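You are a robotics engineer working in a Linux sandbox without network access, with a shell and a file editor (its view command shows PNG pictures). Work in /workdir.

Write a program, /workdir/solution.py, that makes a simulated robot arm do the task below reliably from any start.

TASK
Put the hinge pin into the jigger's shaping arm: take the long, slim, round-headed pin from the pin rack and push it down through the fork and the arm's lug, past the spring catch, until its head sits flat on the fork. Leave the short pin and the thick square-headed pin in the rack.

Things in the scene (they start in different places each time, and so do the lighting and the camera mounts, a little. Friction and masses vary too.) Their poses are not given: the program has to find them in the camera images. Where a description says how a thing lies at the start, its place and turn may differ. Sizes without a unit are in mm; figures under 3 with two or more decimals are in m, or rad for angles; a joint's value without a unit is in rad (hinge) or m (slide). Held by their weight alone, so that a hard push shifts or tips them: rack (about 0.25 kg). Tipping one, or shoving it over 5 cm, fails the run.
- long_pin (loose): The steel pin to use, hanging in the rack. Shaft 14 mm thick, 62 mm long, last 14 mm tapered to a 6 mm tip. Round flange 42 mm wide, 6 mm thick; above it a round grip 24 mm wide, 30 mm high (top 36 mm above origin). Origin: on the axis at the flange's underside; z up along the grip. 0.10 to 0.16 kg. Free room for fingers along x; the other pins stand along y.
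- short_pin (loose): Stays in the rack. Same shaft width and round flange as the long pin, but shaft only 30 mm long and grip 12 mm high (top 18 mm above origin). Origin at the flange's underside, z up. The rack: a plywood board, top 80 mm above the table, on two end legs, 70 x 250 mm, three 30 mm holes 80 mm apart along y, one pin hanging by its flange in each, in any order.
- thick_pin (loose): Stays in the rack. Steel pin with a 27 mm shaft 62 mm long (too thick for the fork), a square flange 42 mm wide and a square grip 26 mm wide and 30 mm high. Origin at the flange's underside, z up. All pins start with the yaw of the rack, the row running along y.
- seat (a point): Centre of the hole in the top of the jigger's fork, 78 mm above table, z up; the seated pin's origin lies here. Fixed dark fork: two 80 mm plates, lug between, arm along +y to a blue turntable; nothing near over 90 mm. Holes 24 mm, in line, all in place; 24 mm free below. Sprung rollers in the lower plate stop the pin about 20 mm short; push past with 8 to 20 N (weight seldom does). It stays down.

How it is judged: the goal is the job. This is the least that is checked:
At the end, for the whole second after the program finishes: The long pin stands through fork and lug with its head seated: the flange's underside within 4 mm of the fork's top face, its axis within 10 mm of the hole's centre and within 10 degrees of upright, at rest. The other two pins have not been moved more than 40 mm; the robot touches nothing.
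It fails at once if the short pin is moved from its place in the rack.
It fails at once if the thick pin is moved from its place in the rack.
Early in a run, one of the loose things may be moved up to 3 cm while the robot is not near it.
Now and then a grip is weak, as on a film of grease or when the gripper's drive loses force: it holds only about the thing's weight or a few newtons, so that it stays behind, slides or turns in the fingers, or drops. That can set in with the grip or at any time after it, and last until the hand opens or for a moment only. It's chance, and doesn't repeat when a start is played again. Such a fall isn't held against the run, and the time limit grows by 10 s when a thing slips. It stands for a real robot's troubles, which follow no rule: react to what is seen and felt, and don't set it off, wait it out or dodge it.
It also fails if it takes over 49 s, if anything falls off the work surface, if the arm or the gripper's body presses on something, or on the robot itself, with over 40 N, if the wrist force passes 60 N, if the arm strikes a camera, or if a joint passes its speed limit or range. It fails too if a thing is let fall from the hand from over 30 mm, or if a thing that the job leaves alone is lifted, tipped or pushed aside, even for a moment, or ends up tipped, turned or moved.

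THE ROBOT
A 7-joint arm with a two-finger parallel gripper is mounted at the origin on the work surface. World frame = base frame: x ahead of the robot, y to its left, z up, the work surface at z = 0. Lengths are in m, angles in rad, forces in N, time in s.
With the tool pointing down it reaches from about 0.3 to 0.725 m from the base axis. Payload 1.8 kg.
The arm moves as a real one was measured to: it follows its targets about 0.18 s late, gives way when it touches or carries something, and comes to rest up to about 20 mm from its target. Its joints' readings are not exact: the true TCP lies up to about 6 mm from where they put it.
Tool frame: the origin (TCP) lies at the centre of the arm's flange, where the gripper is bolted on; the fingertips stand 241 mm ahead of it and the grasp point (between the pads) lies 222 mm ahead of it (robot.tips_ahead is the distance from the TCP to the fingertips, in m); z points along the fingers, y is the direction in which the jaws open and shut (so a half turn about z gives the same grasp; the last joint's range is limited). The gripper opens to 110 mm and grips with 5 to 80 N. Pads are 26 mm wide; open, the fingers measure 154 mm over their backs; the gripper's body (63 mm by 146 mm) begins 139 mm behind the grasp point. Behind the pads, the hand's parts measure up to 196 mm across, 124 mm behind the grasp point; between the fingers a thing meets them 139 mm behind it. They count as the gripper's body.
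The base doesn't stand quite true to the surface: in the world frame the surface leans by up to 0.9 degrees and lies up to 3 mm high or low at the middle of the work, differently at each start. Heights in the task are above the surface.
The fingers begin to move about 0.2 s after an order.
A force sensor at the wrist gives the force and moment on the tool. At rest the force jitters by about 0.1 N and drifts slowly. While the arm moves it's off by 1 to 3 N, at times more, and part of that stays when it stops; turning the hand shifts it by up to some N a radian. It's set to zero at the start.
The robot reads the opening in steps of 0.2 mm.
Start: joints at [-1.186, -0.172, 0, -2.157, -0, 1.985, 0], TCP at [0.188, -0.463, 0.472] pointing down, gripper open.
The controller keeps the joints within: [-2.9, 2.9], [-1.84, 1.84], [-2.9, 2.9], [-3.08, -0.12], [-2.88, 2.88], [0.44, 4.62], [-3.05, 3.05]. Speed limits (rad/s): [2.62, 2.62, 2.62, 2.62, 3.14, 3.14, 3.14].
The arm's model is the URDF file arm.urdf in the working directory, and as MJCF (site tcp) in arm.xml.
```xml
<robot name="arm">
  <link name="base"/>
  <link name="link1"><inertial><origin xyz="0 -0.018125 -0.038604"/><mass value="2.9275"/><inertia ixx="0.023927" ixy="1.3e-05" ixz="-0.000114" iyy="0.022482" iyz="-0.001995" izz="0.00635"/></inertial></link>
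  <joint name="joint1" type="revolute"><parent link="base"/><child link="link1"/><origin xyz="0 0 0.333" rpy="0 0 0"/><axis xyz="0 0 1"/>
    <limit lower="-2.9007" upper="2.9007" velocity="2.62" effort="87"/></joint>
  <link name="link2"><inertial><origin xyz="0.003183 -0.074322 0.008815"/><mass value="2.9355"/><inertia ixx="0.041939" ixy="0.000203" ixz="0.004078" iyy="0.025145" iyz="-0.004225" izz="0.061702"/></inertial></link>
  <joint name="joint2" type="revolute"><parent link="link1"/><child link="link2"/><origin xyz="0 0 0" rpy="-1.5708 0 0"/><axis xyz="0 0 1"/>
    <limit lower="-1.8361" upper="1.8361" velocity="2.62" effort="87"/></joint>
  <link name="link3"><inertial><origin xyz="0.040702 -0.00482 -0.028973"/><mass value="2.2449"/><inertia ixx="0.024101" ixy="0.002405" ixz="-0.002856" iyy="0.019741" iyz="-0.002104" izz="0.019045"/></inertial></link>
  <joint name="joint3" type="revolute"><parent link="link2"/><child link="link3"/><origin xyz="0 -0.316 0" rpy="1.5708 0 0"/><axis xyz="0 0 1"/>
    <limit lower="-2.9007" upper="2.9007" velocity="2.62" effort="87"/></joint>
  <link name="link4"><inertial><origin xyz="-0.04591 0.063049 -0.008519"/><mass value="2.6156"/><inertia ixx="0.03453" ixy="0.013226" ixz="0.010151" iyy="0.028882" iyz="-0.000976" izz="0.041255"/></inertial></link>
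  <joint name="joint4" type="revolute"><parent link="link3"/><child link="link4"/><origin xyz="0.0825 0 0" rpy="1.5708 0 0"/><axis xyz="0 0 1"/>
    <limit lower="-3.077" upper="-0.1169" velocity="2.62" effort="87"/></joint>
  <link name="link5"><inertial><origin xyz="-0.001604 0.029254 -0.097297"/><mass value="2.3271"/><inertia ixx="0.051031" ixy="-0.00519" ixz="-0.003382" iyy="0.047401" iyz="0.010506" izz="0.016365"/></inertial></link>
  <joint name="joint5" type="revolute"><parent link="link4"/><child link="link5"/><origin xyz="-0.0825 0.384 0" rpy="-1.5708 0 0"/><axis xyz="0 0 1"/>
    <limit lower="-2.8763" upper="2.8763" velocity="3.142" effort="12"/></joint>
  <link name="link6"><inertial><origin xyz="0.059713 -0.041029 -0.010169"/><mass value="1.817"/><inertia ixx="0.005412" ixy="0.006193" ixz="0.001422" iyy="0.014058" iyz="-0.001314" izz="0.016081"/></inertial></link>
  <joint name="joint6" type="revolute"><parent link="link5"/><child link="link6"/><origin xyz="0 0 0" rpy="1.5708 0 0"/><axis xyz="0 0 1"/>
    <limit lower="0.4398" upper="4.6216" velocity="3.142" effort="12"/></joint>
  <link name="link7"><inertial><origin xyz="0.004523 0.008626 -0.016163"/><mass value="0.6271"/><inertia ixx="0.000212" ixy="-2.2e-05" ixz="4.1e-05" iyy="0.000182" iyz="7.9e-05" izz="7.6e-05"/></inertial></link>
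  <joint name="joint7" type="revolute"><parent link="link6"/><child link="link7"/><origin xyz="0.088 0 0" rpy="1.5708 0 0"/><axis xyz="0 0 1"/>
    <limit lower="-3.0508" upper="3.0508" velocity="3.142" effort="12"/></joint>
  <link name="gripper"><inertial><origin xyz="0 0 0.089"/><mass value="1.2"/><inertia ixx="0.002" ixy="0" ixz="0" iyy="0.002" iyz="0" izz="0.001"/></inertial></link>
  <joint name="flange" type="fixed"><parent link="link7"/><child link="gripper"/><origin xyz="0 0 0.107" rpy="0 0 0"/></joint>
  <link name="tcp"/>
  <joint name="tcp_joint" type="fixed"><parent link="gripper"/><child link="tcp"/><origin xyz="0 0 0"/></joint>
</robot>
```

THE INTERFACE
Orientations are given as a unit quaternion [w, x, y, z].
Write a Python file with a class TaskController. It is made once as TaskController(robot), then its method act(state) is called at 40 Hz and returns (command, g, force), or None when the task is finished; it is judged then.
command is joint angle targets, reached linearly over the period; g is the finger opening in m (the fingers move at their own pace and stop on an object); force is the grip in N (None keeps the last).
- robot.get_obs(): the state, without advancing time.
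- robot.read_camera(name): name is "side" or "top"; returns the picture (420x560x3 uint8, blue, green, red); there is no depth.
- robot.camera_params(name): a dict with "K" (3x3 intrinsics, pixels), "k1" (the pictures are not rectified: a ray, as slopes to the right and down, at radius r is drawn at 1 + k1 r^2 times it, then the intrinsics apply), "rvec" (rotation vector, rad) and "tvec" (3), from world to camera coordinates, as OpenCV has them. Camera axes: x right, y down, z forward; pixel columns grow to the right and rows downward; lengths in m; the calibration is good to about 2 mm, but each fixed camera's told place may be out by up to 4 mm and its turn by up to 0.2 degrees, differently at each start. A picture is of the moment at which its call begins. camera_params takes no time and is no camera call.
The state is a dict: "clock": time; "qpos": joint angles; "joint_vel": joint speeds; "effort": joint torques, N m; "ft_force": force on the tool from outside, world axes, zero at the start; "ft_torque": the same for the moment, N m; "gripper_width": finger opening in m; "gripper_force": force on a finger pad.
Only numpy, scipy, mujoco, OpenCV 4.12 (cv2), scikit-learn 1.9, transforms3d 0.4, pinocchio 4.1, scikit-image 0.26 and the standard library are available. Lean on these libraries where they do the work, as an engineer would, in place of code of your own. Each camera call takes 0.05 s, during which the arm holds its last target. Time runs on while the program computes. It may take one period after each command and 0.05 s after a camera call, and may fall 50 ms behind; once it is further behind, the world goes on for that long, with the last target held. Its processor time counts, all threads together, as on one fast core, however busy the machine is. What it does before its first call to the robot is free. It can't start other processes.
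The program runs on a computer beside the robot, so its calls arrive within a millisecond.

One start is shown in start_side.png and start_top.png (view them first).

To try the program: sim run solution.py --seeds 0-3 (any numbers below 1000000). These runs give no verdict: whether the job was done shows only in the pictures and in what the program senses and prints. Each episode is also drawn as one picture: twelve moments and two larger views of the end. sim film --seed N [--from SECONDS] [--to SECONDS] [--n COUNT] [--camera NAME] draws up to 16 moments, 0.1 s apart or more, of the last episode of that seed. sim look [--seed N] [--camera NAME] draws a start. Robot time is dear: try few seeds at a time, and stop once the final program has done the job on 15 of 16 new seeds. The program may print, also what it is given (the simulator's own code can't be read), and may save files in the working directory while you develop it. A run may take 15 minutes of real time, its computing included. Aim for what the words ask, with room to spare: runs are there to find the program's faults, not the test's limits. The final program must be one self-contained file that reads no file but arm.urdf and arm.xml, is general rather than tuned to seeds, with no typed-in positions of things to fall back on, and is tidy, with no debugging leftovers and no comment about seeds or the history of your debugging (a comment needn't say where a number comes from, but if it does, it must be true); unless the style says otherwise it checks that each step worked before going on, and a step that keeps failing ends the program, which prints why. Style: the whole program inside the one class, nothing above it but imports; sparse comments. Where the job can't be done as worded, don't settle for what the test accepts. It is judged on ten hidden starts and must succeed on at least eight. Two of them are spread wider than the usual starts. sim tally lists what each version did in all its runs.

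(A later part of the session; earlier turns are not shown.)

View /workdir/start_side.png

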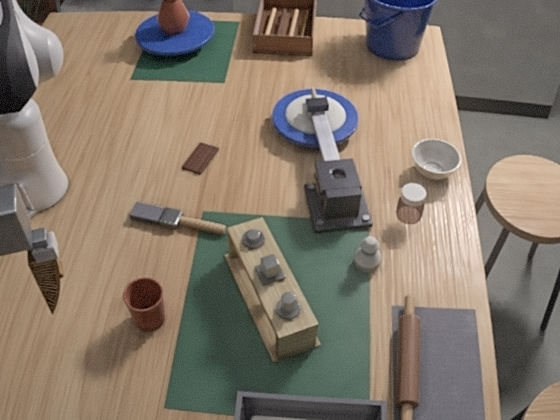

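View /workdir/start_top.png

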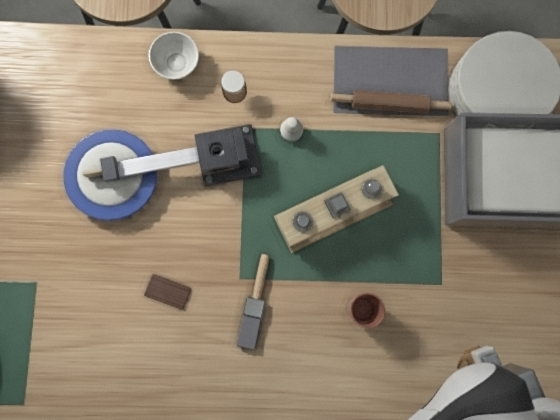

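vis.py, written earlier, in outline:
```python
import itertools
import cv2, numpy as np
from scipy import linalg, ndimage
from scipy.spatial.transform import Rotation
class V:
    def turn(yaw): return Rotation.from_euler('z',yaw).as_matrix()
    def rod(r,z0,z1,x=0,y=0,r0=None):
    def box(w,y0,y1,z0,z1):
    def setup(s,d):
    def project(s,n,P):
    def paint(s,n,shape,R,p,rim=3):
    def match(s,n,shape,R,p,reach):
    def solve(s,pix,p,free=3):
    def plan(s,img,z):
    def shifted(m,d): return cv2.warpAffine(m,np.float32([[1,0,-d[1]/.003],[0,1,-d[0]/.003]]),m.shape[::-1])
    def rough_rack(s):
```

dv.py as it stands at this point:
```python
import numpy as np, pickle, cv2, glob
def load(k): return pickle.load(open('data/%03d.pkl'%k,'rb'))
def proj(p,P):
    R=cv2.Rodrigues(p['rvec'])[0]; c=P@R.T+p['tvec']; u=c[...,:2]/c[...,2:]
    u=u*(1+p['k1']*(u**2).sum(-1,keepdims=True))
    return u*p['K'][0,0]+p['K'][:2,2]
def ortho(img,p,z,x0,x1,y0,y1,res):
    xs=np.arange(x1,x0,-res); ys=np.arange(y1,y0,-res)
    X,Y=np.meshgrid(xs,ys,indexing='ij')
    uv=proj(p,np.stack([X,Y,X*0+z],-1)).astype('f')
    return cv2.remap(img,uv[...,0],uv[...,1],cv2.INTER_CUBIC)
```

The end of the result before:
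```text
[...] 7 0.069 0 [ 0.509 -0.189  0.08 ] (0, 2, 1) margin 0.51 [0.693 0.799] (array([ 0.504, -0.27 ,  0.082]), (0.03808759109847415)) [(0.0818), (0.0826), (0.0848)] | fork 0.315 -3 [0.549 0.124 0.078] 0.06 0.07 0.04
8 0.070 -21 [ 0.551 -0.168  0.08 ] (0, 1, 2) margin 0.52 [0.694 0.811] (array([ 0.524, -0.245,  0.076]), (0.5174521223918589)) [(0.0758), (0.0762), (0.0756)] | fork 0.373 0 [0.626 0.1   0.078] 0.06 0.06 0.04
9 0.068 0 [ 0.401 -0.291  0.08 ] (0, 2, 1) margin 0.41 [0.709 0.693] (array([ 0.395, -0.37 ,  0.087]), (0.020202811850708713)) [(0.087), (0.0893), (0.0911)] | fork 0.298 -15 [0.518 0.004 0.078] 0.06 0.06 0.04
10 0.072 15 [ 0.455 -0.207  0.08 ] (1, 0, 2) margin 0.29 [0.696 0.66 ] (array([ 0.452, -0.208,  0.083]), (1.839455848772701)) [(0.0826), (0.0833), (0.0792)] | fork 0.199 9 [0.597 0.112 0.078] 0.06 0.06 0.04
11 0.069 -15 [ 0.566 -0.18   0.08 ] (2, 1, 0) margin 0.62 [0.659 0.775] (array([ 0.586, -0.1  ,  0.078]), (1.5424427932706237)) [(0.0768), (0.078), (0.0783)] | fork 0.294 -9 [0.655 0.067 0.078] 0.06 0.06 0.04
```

```bash
cd /workdir; cat > t2.py <<'E'
from vis import *
from dv import load
from scipy.optimize import minimize
np.set_printoptions(precision=3,suppress=True,linewidth=200)
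def fork(g):
    v=V
    bw,by0,by1,bh,bx,b0,b1,cw,cy,ch,aw,az,hr,ph=g
    return [v.box(bw,by0,by1,0-78,bh-78)]+[v.rod(7,bh-78,bh-74,x,y) for x in (-bx,bx) for y in (b0,b1)]+[v.box(aw,40,90,az-10,az),v.box(cw,cy,-40,bh-78,ch),v.box(80,-40,40,-ph,0),v.rod(hr,0,0)]
g=np.array([120,-82,45,8,48,-68,33,76,-60,-4,32,-20,13.5,12.])
vs=[]
for k in range(12):
    v=V();v.setup(load(k));_,yaw,p=v.rough_fork();vs.append([v,yaw,p,{}])
def poses(g,wide):
  F=fork(g)
  for e in vs:
    v,yaw,p,_=e
    sc=[(sum(v.match(n,F,v.turn(a),p,8 if wide else 4)[0] for n in v.cams),a) for a in yaw+np.radians(np.arange(-9,10,1.5) if wide else np.arange(-1.5,1.6,.5))]
    yaw=max(sc)[1];r={n:v.match(n,F,v.turn(yaw),p,8) for n in v.cams}
    p,res=v.solve({n:r[n][1] for n in r},p)
    e[1:]=yaw,p,{n:v.solve({n:r[n][1]},p,2)[0] for n in r}
    print('%.1f'%np.degrees(yaw),p,res.round(2),[round(float(r[n][0]),2) for n in r])
def cost(g):
    F=fork(g);return -sum(v.match(n,F,v.turn(y),pp[n],0)[0] for v,y,p,pp in vs for n in pp)
for it in range(4):
    poses(g,it==0)
    for i in list(range(len(g)))*1:
        c=[(cost(g+d*np.eye(len(g))[i]),d) for d in (-4,-2,-1,0,1,2,4)]
        g[i]+=min(c)[1]
    print(g,cost(g))
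rows=[]
F=fork(g)
for v,y,p,pp in vs:
    o=[]
    for n in pp:
        c=np.round(v.project(n,p)).astype(int)+[0,10*(n=='side')]-45
        im=cv2.resize(v.pic[n][c[1]:c[1]+90,c[0]:c[0]+90],(300,300),interpolation=cv2.INTER_CUBIC);im=(255*np.clip(im/255,0,1)**.65).astype('u1')
        for b in F:
            q=(v.project(n,b[1]@v.turn(y).T+pp[n])-c+.5)*300/90-.5
            cv2.polylines(im,[np.round(q).astype('i4')],True,(0,0,255))
        o.append(im)
    rows.append(np.hstack(o))
cv2.imwrite('pics/fork.png',np.vstack([np.hstack(rows[i:i+3]) for i in range(0,12,3)]))
E
time OMP_NUM_THREADS=1 python3 t2.py | tail -28
```

View /workdir/pics/fork.png

```text
-8.5 [0.668 0.078 0.079] 1.55 [0.77, 0.74]
[115.  -83.   44.   10.   47.  -67.   33.   68.  -60.   -4.   32.  -12.   12.5   4. ] -18.17094
-9.0 [0.438 0.122 0.085] 1.03 [0.8, 0.76]
-1.5 [0.597 0.143 0.084] 0.25 [0.82, 0.79]
3.0 [0.553 0.066 0.077] 0.07 [0.81, 0.84]
16.0 [0.642 0.127 0.063] 0.38 [0.71, 0.68]
-14.0 [0.593 0.078 0.085] 0.49 [0.78, 0.74]
-7.5 [0.529 0.167 0.083] 0.24 [0.78, 0.61]
-4.0 [0.497 0.144 0.084] 1.31 [0.8, 0.66]
-3.5 [0.549 0.129 0.087] 0.04 [0.79, 0.79]
2.0 [0.637 0.105 0.075] 0.42 [0.79, 0.71]
-16.0 [0.515 0.009 0.093] 0.16 [0.61, 0.8]
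10.5 [0.602 0.123 0.083] 2.03 [0.8, 0.71]
-7.5 [0.668 0.078 0.079] 1.49 [0.78, 0.74]
[115.  -83.   44.   10.   47.  -67.   33.   67.  -59.   -4.   32.  -11.   13.5   3. ] -18.210135
-9.0 [0.437 0.122 0.084] 1.09 [0.79, 0.76]
-1.5 [0.597 0.143 0.084] 0.28 [0.82, 0.79]
3.0 [0.553 0.066 0.077] 0.07 [0.81, 0.84]
15.5 [0.642 0.127 0.063] 0.39 [0.72, 0.68]
-14.5 [0.593 0.078 0.083] 0.37 [0.79, 0.74]
-8.0 [0.529 0.167 0.083] 0.22 [0.79, 0.61]
-4.0 [0.497 0.144 0.084] 1.29 [0.8, 0.66]
-3.5 [0.549 0.129 0.087] 0.07 [0.79, 0.8]
2.5 [0.637 0.105 0.075] 0.42 [0.8, 0.71]
-17.0 [0.515 0.009 0.092] 0.21 [0.61, 0.8]
10.5 [0.602 0.123 0.082] 2.03 [0.8, 0.71]
-7.5 [0.668 0.079 0.078] 1.38 [0.77, 0.74]
[115.  -83.   44.   10.   47.  -67.   33.   67.  -59.   -4.   32.  -12.   13.5   3. ] -18.22948

real	0m38.164s
user	0m36.069s
sys	0m1.492s
```

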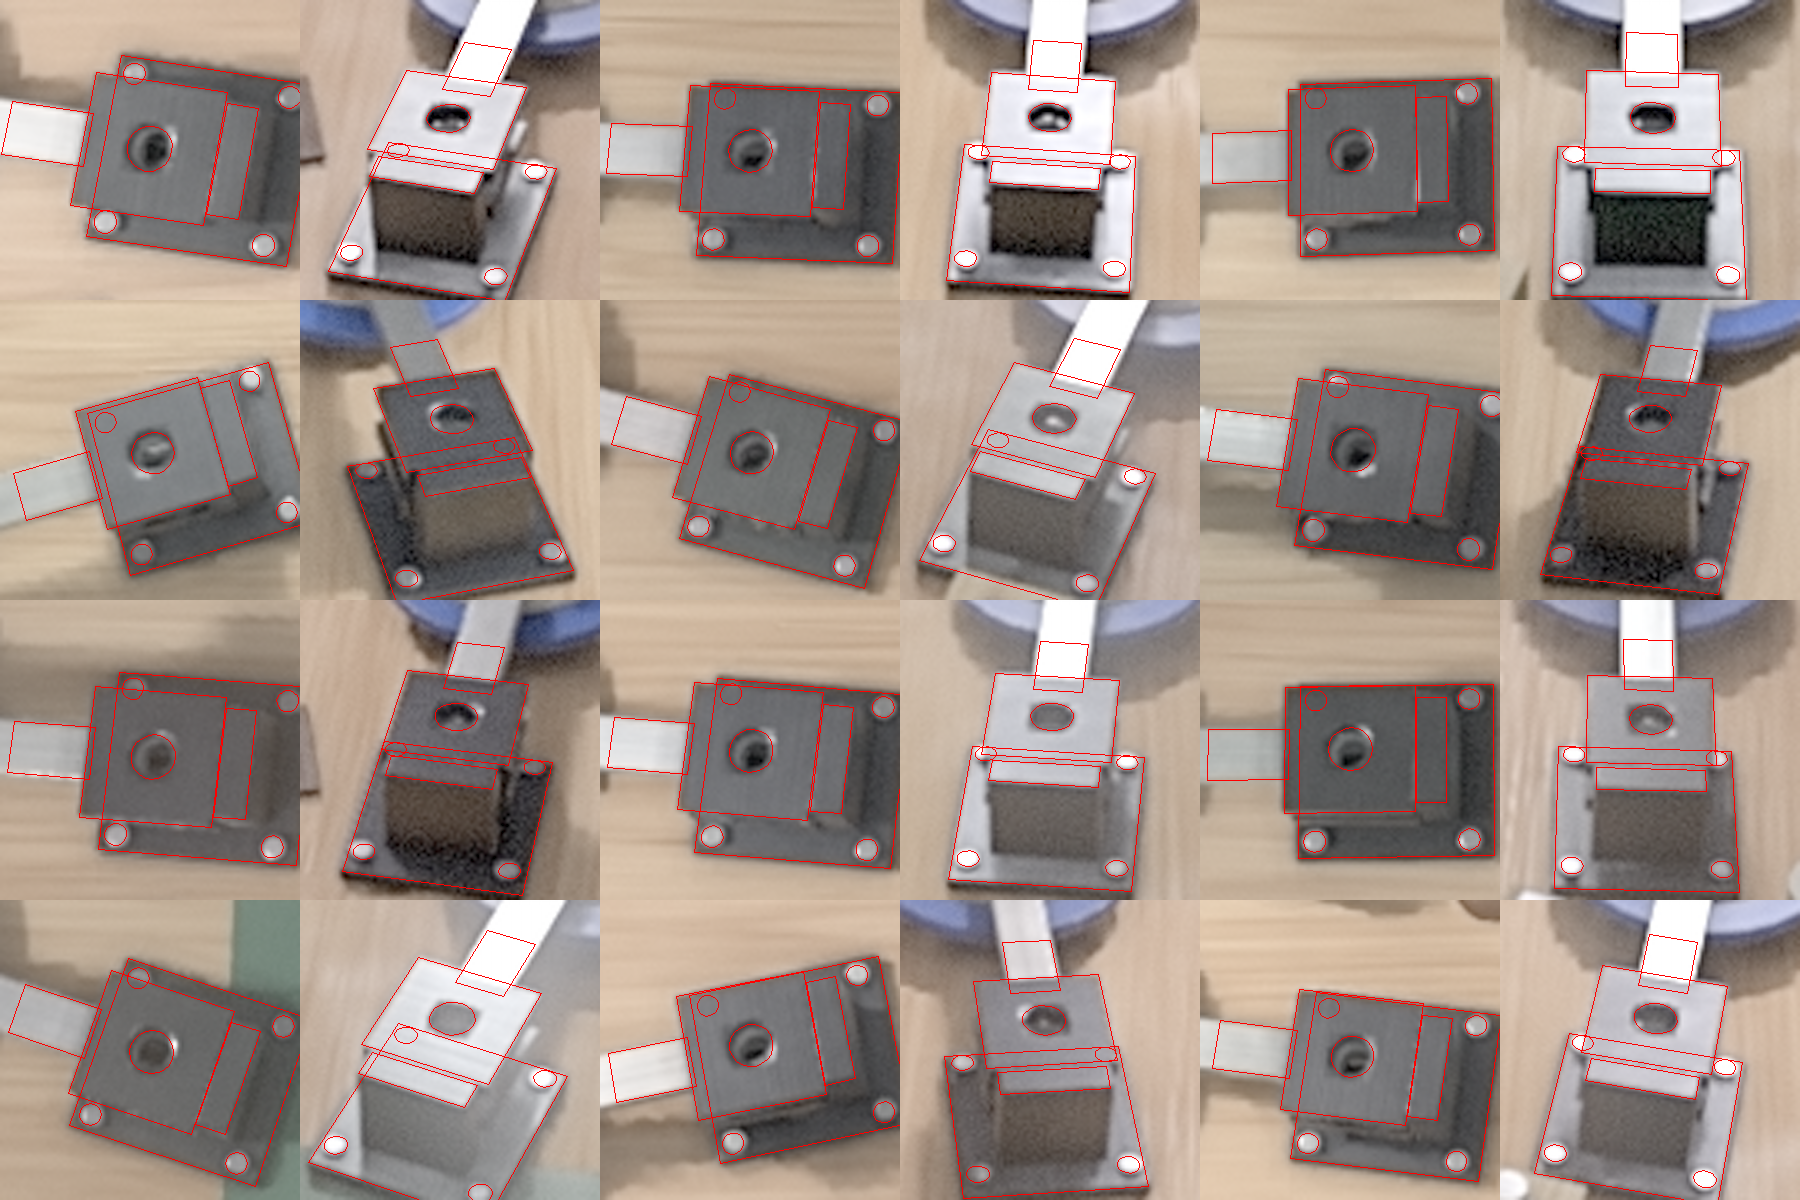

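```bash
cd /workdir; cat > probe.py <<'E'
import numpy as np, mujoco, pickle, cv2
from scipy.spatial.transform import Rotation as Ro
class TaskController:
    def __init__(s, robot):
        s.r=robot; s.m=mujoco.MjModel.from_xml_path('arm.xml'); s.d=mujoco.MjData(s.m); s.gen=s.run(); s.log=[]; s.g=.11; s.pics=[]
    def fk(s,q):
        s.d.qpos[:]=q; mujoco.mj_kinematics(s.m,s.d); mujoco.mj_comPos(s.m,s.d)
        R=s.d.site_xmat[0].reshape(3,3).copy(); return s.d.site_xpos[0]+.2413*R[:,2],R
    def ik(s,p,R,q):
        J=np.zeros((6,7));q=q.copy()
        for _ in range(4):
            a,B=s.fk(q); mujoco.mj_jac(s.m,s.d,J[:3],J[3:],a,s.m.site_bodyid[0])
            e=np.r_[p-a,Ro.from_matrix(R@B.T).as_rotvec()]; P=np.linalg.pinv(J); n=np.zeros(7); n[2]=-.05*q[2]
            q+=P@(e-J@n)+n
        return q
    def move(s,p,R,T):
        p0,R0=s.p,s.R; w=Ro.from_matrix(R@R0.T).as_rotvec(); n=int(T*40)
        for i in range(1,n+1):
            u=i/n;u=u**3*(10-15*u+6*u*u)
            s.p=p0+u*(np.array(p)-p0); s.R=Ro.from_rotvec(u*w).as_matrix()@R0; yield
    def wait(s,T):
        for i in range(int(T*40)): yield
    def snap(s): s.pics.append([s.r.read_camera(n) for n in ('side','top')])
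    def run(s):
        R=np.array([[0,-1,0],[-1,0,0],[0,0,-1.]])
        yield from s.move([.2,-.46,.25],s.R,.4)
        s.g=0.
        yield from s.move([.53,-.29,.2],R,1.6); yield from s.wait(1.2); s.snap()
        s.g=.06
        for d in ([.01,0,0],[0,.01,0],[0,0,-.01],[-.02,-.02,0]):
            yield from s.move(s.p+d,R,.4); yield from s.wait(.6)
        s.snap(); s.g=.024
        yield from s.move([.44,.12,.2],R,1.4); yield from s.wait(1); s.snap(); s.g=0
        yield from s.move([.465,.12,.12],R,.8); yield from s.wait(.6)
        f0=s.s['ft_force'][2]
        while s.s['ft_force'][2]-f0<15 and s.p[2]>.02: s.p=s.p-[0,0,.0005]; yield
        yield from s.wait(.8); s.snap()
        yield from s.move([.465,.12,.15],R,.8); yield from s.wait(.6)
    def act(s,st):
        s.s=st
        if not s.log: s.q=st['qpos'].copy(); s.p,s.R=s.fk(s.q)
        if next(s.gen,1):
            pickle.dump((s.log,s.pics),open('probe.pkl','wb')); return None
        s.q=s.ik(s.p,s.R,s.q)
        a,B=s.fk(st['qpos'])
        s.log.append(dict(st,cmd=s.q,p=s.p.copy(),a=a,rot=Ro.from_matrix(B@s.R.T).as_rotvec()))
        return s.q,s.g,40
E
sim run probe.py --seeds 0; python3 -c "import matplotlib; print(matplotlib.__version__)"
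cat > plot.py <<'E'
import numpy as np, cv2
def plot(t,panels,fn,W=1700,H=230):
    out=[];cols=[(0,0,220),(0,150,0),(220,0,0),(0,160,200),(200,0,200),(180,160,0),(0,0,0)]
    for name,y in panels:
        y=np.array(y,float).reshape(len(t),-1);im=np.full((H,W,3),255,'u1');lo,hi=y.min(),y.max()+1e-9
        X=lambda a:60+(a-t[0])/(t[-1]-t[0])*(W-70);Y=lambda a:H-12-(a-lo)/(hi-lo)*(H-24)
        for s in range(int(np.ceil(t[0])),int(t[-1])+1):
            cv2.line(im,(int(X(s)),0),(int(X(s)),H),(225,)*3);cv2.putText(im,str(s),(int(X(s)),H-2),0,.35,(0,0,0))
        st=10**np.floor(np.log10((hi-lo)/3));st*=5 if (hi-lo)/st>20 else 2 if (hi-lo)/st>10 else 1
        for v in np.arange(np.ceil(lo/st),hi/st)*st:
            cv2.line(im,(55,int(Y(v))),(W,int(Y(v))),(225,)*3);cv2.putText(im,'%g'%round(v,5),(2,int(Y(v))+4),0,.4,(0,0,0))
        for k in range(y.shape[1]): cv2.polylines(im,[np.c_[X(t),Y(y[:,k])].astype('i4')],False,cols[k],1,cv2.LINE_AA)
        cv2.putText(im,name,(70,14),0,.5,(0,0,0));im[-1]=0;out.append(im)
    cv2.imwrite(fn,np.vstack(out))
E
python3 -c "
import pickle;from plot import *
L,P=pickle.load(open('probe.pkl','rb'));G=lambda k:np.array([l[k] for l in L])
t=G('clock');p=G('p');pd=np.vstack([p[:1]]*7+[p[:-7]]);c=G('cmd');cd=np.vstack([c[:1]]*7+[c[:-7]])
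plot(t,[('p',p),('a - p delayed mm',(G('a')-pd)*1e3),('q-cmd delayed mrad',(G('qpos')-cd)*1e3),('rot deg',np.clip(np.degrees(G('rot')),-3,3)),('F',G('ft_force')),('M',G('ft_torque')),('w',np.c_[G('gripper_width')*1e3,G('gripper_force')])],'pics/plot.png')
cv2.imwrite('pics/snaps.png',np.hstack([np.vstack(x) for x in P]))
"
```

View /workdir/pics/plot.png

View /workdir/pics/snaps.png

```text
seed 0: ran (17.7 s)
  peaks (forces smoothed over 0.04 s; joint_speed as a share of its limit): {'wrist_N': 17.23, 'joint_speed': 0.4}
seed 0 drawn, picture: /workdir/pics/film_13_0.png
1 run
Traceback (most recent call last):
  File "<string>", line 1, in <module>
    import matplotlib; print(matplotlib.__version__)
    ^^^^^^^^^^^^^^^^^
ModuleNotFoundError: No module named 'matplotlib'
```

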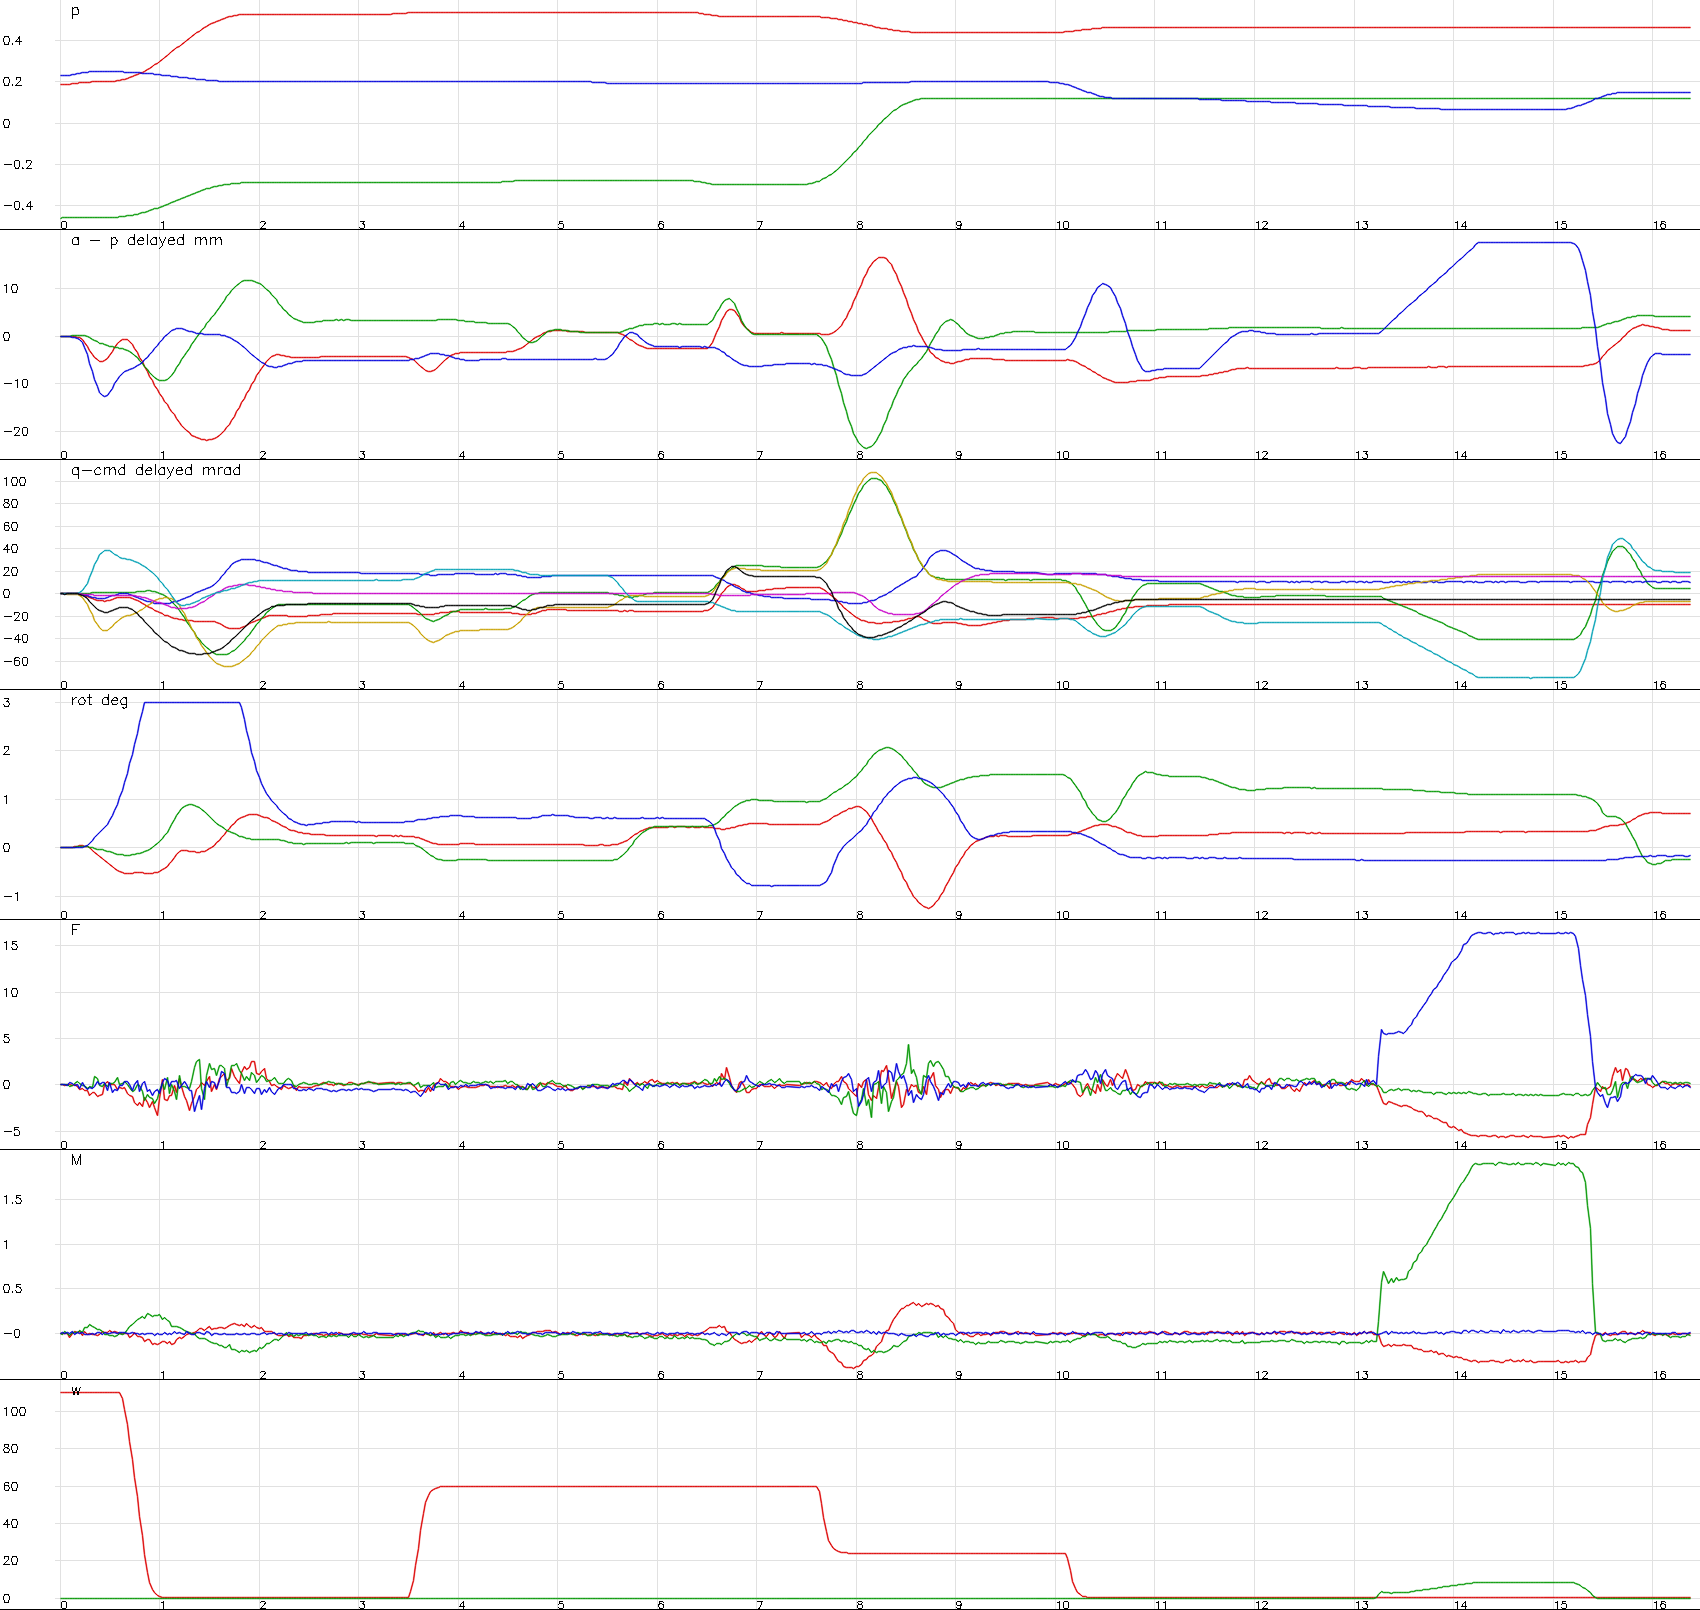

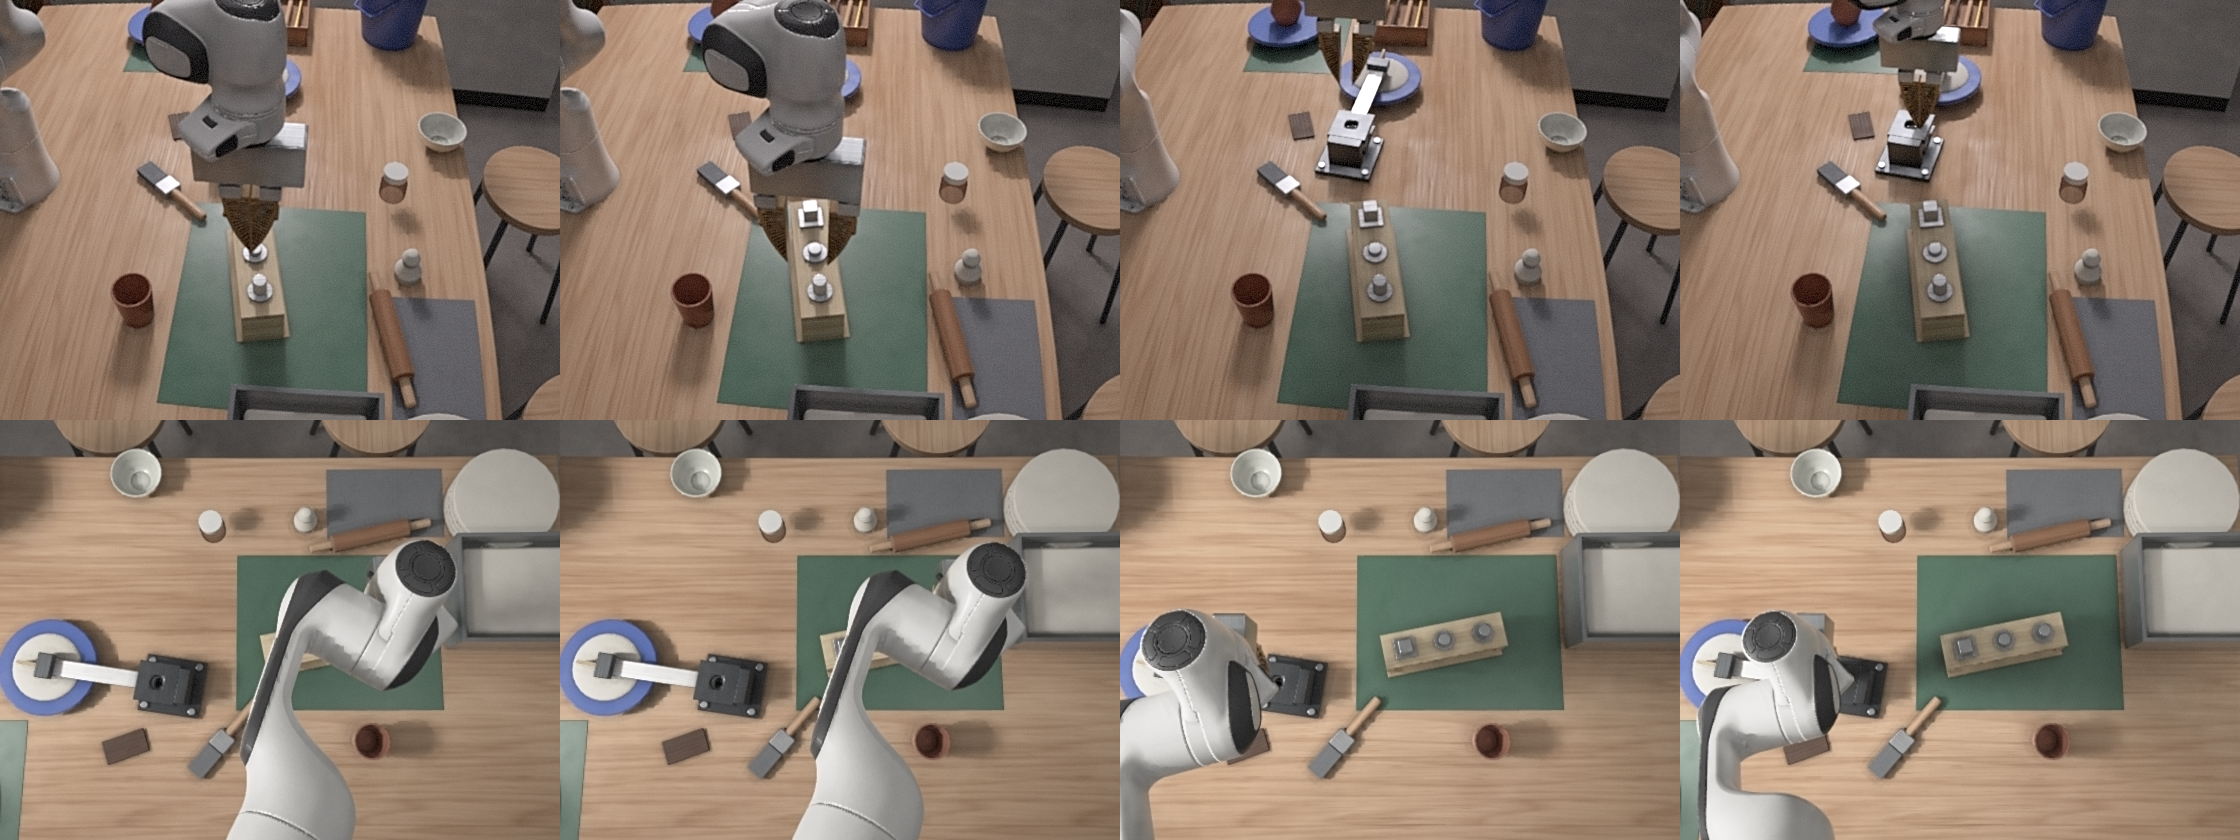

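```bash
cd /workdir; cat > t3.py <<'E'
from vis import *
from dv import load
import pickle
np.set_printoptions(precision=4,suppress=True,linewidth=200)
L,P=pickle.load(open('probe.pkl','rb'));t=np.array([l['clock'] for l in L]);idx=np.nonzero(np.diff(t)>.06)[0]
R0=np.array([[0,-1,0],[-1,0,0],[0,0,-1.]]);vs=[]
for i,pp in zip(idx,P):
    d=load(0);d['side']['img']=[pp[0]];d['top']['img']=[pp[1]];v=V();v.setup(d)
    R=Rotation.from_rotvec(L[i]['rot']).as_matrix()@R0@R0.T
    vs.append((v,R,L[i]['a'],L[i]['gripper_width']*1000))
def fingers(w,g):
    t0,t1,w0,w1,h,i0=g
    return [np.array([[(s*(w/2+i0),-b,z),(s*(w/2+a),-b,z),(s*(w/2+a),b,z),(s*(w/2+i0),b,z)] for a,b,z in ((t0,w0,0),(t1,w1,h))])/1000 for s in (-1,1)]
g=np.array([2,24,10,13,75,0.])
def cost(g): return -sum(v.match('side',fingers(w,g),R,p,6)[0] for v,R,p,w in vs)
for it in range(3):
    for i in (0,1,2,3,5):
        g[i]+=min((cost(g+d*np.eye(6)[i]),d) for d in (-3,-1,0,1,3))[1]
    print(g,cost(g))
o=[]
for v,R,p,w in vs:
    sc,u=v.match('side',fingers(w,g),R,p,8);q=v.solve({'side':u},p,2)[0];print(sc,p,q-p)
    c=np.round(u).astype(int)-[55,75];c=np.maximum(c,0)
    im=cv2.resize(v.pic['side'][c[1]:c[1]+100,c[0]:c[0]+110],None,fx=4,fy=4,interpolation=cv2.INTER_CUBIC);im=(255*np.clip(im/255,0,1)**.65).astype('u1');im0=im.copy()
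    for b in fingers(w,g):
        z=(v.project('side',b.reshape(-1,3)@R.T+q)-c+.5)*4-.5
        cv2.polylines(im,[cv2.convexHull(np.round(z).astype('i4'))],True,(0,0,255))
    o.append(np.vstack([im0,im]))
cv2.imwrite('pics/fing.png',np.hstack(o))
E
OMP_NUM_THREADS=1 python3 t3.py
```

View /workdir/pics/fing.png

```text
[ 1. 27.  7. 16. 75.  1.] -1.5634322
[ 1. 30.  4. 13. 75.  1.] -1.6958525
[ 1. 30.  4. 14. 75.  1.] -1.697256
0.3511813 [ 0.5257 -0.2867  0.1949] [-0.0022 -0.0095  0.    ]
0.5040195 [ 0.5207 -0.2996  0.1842] [-0.0026 -0.0092  0.    ]
0.4987187 [0.4349 0.1209 0.1973] [-0.0028 -0.012   0.    ]
0.3433365 [0.4586 0.1217 0.0839] [-0.0042 -0.0078  0.    ]
```

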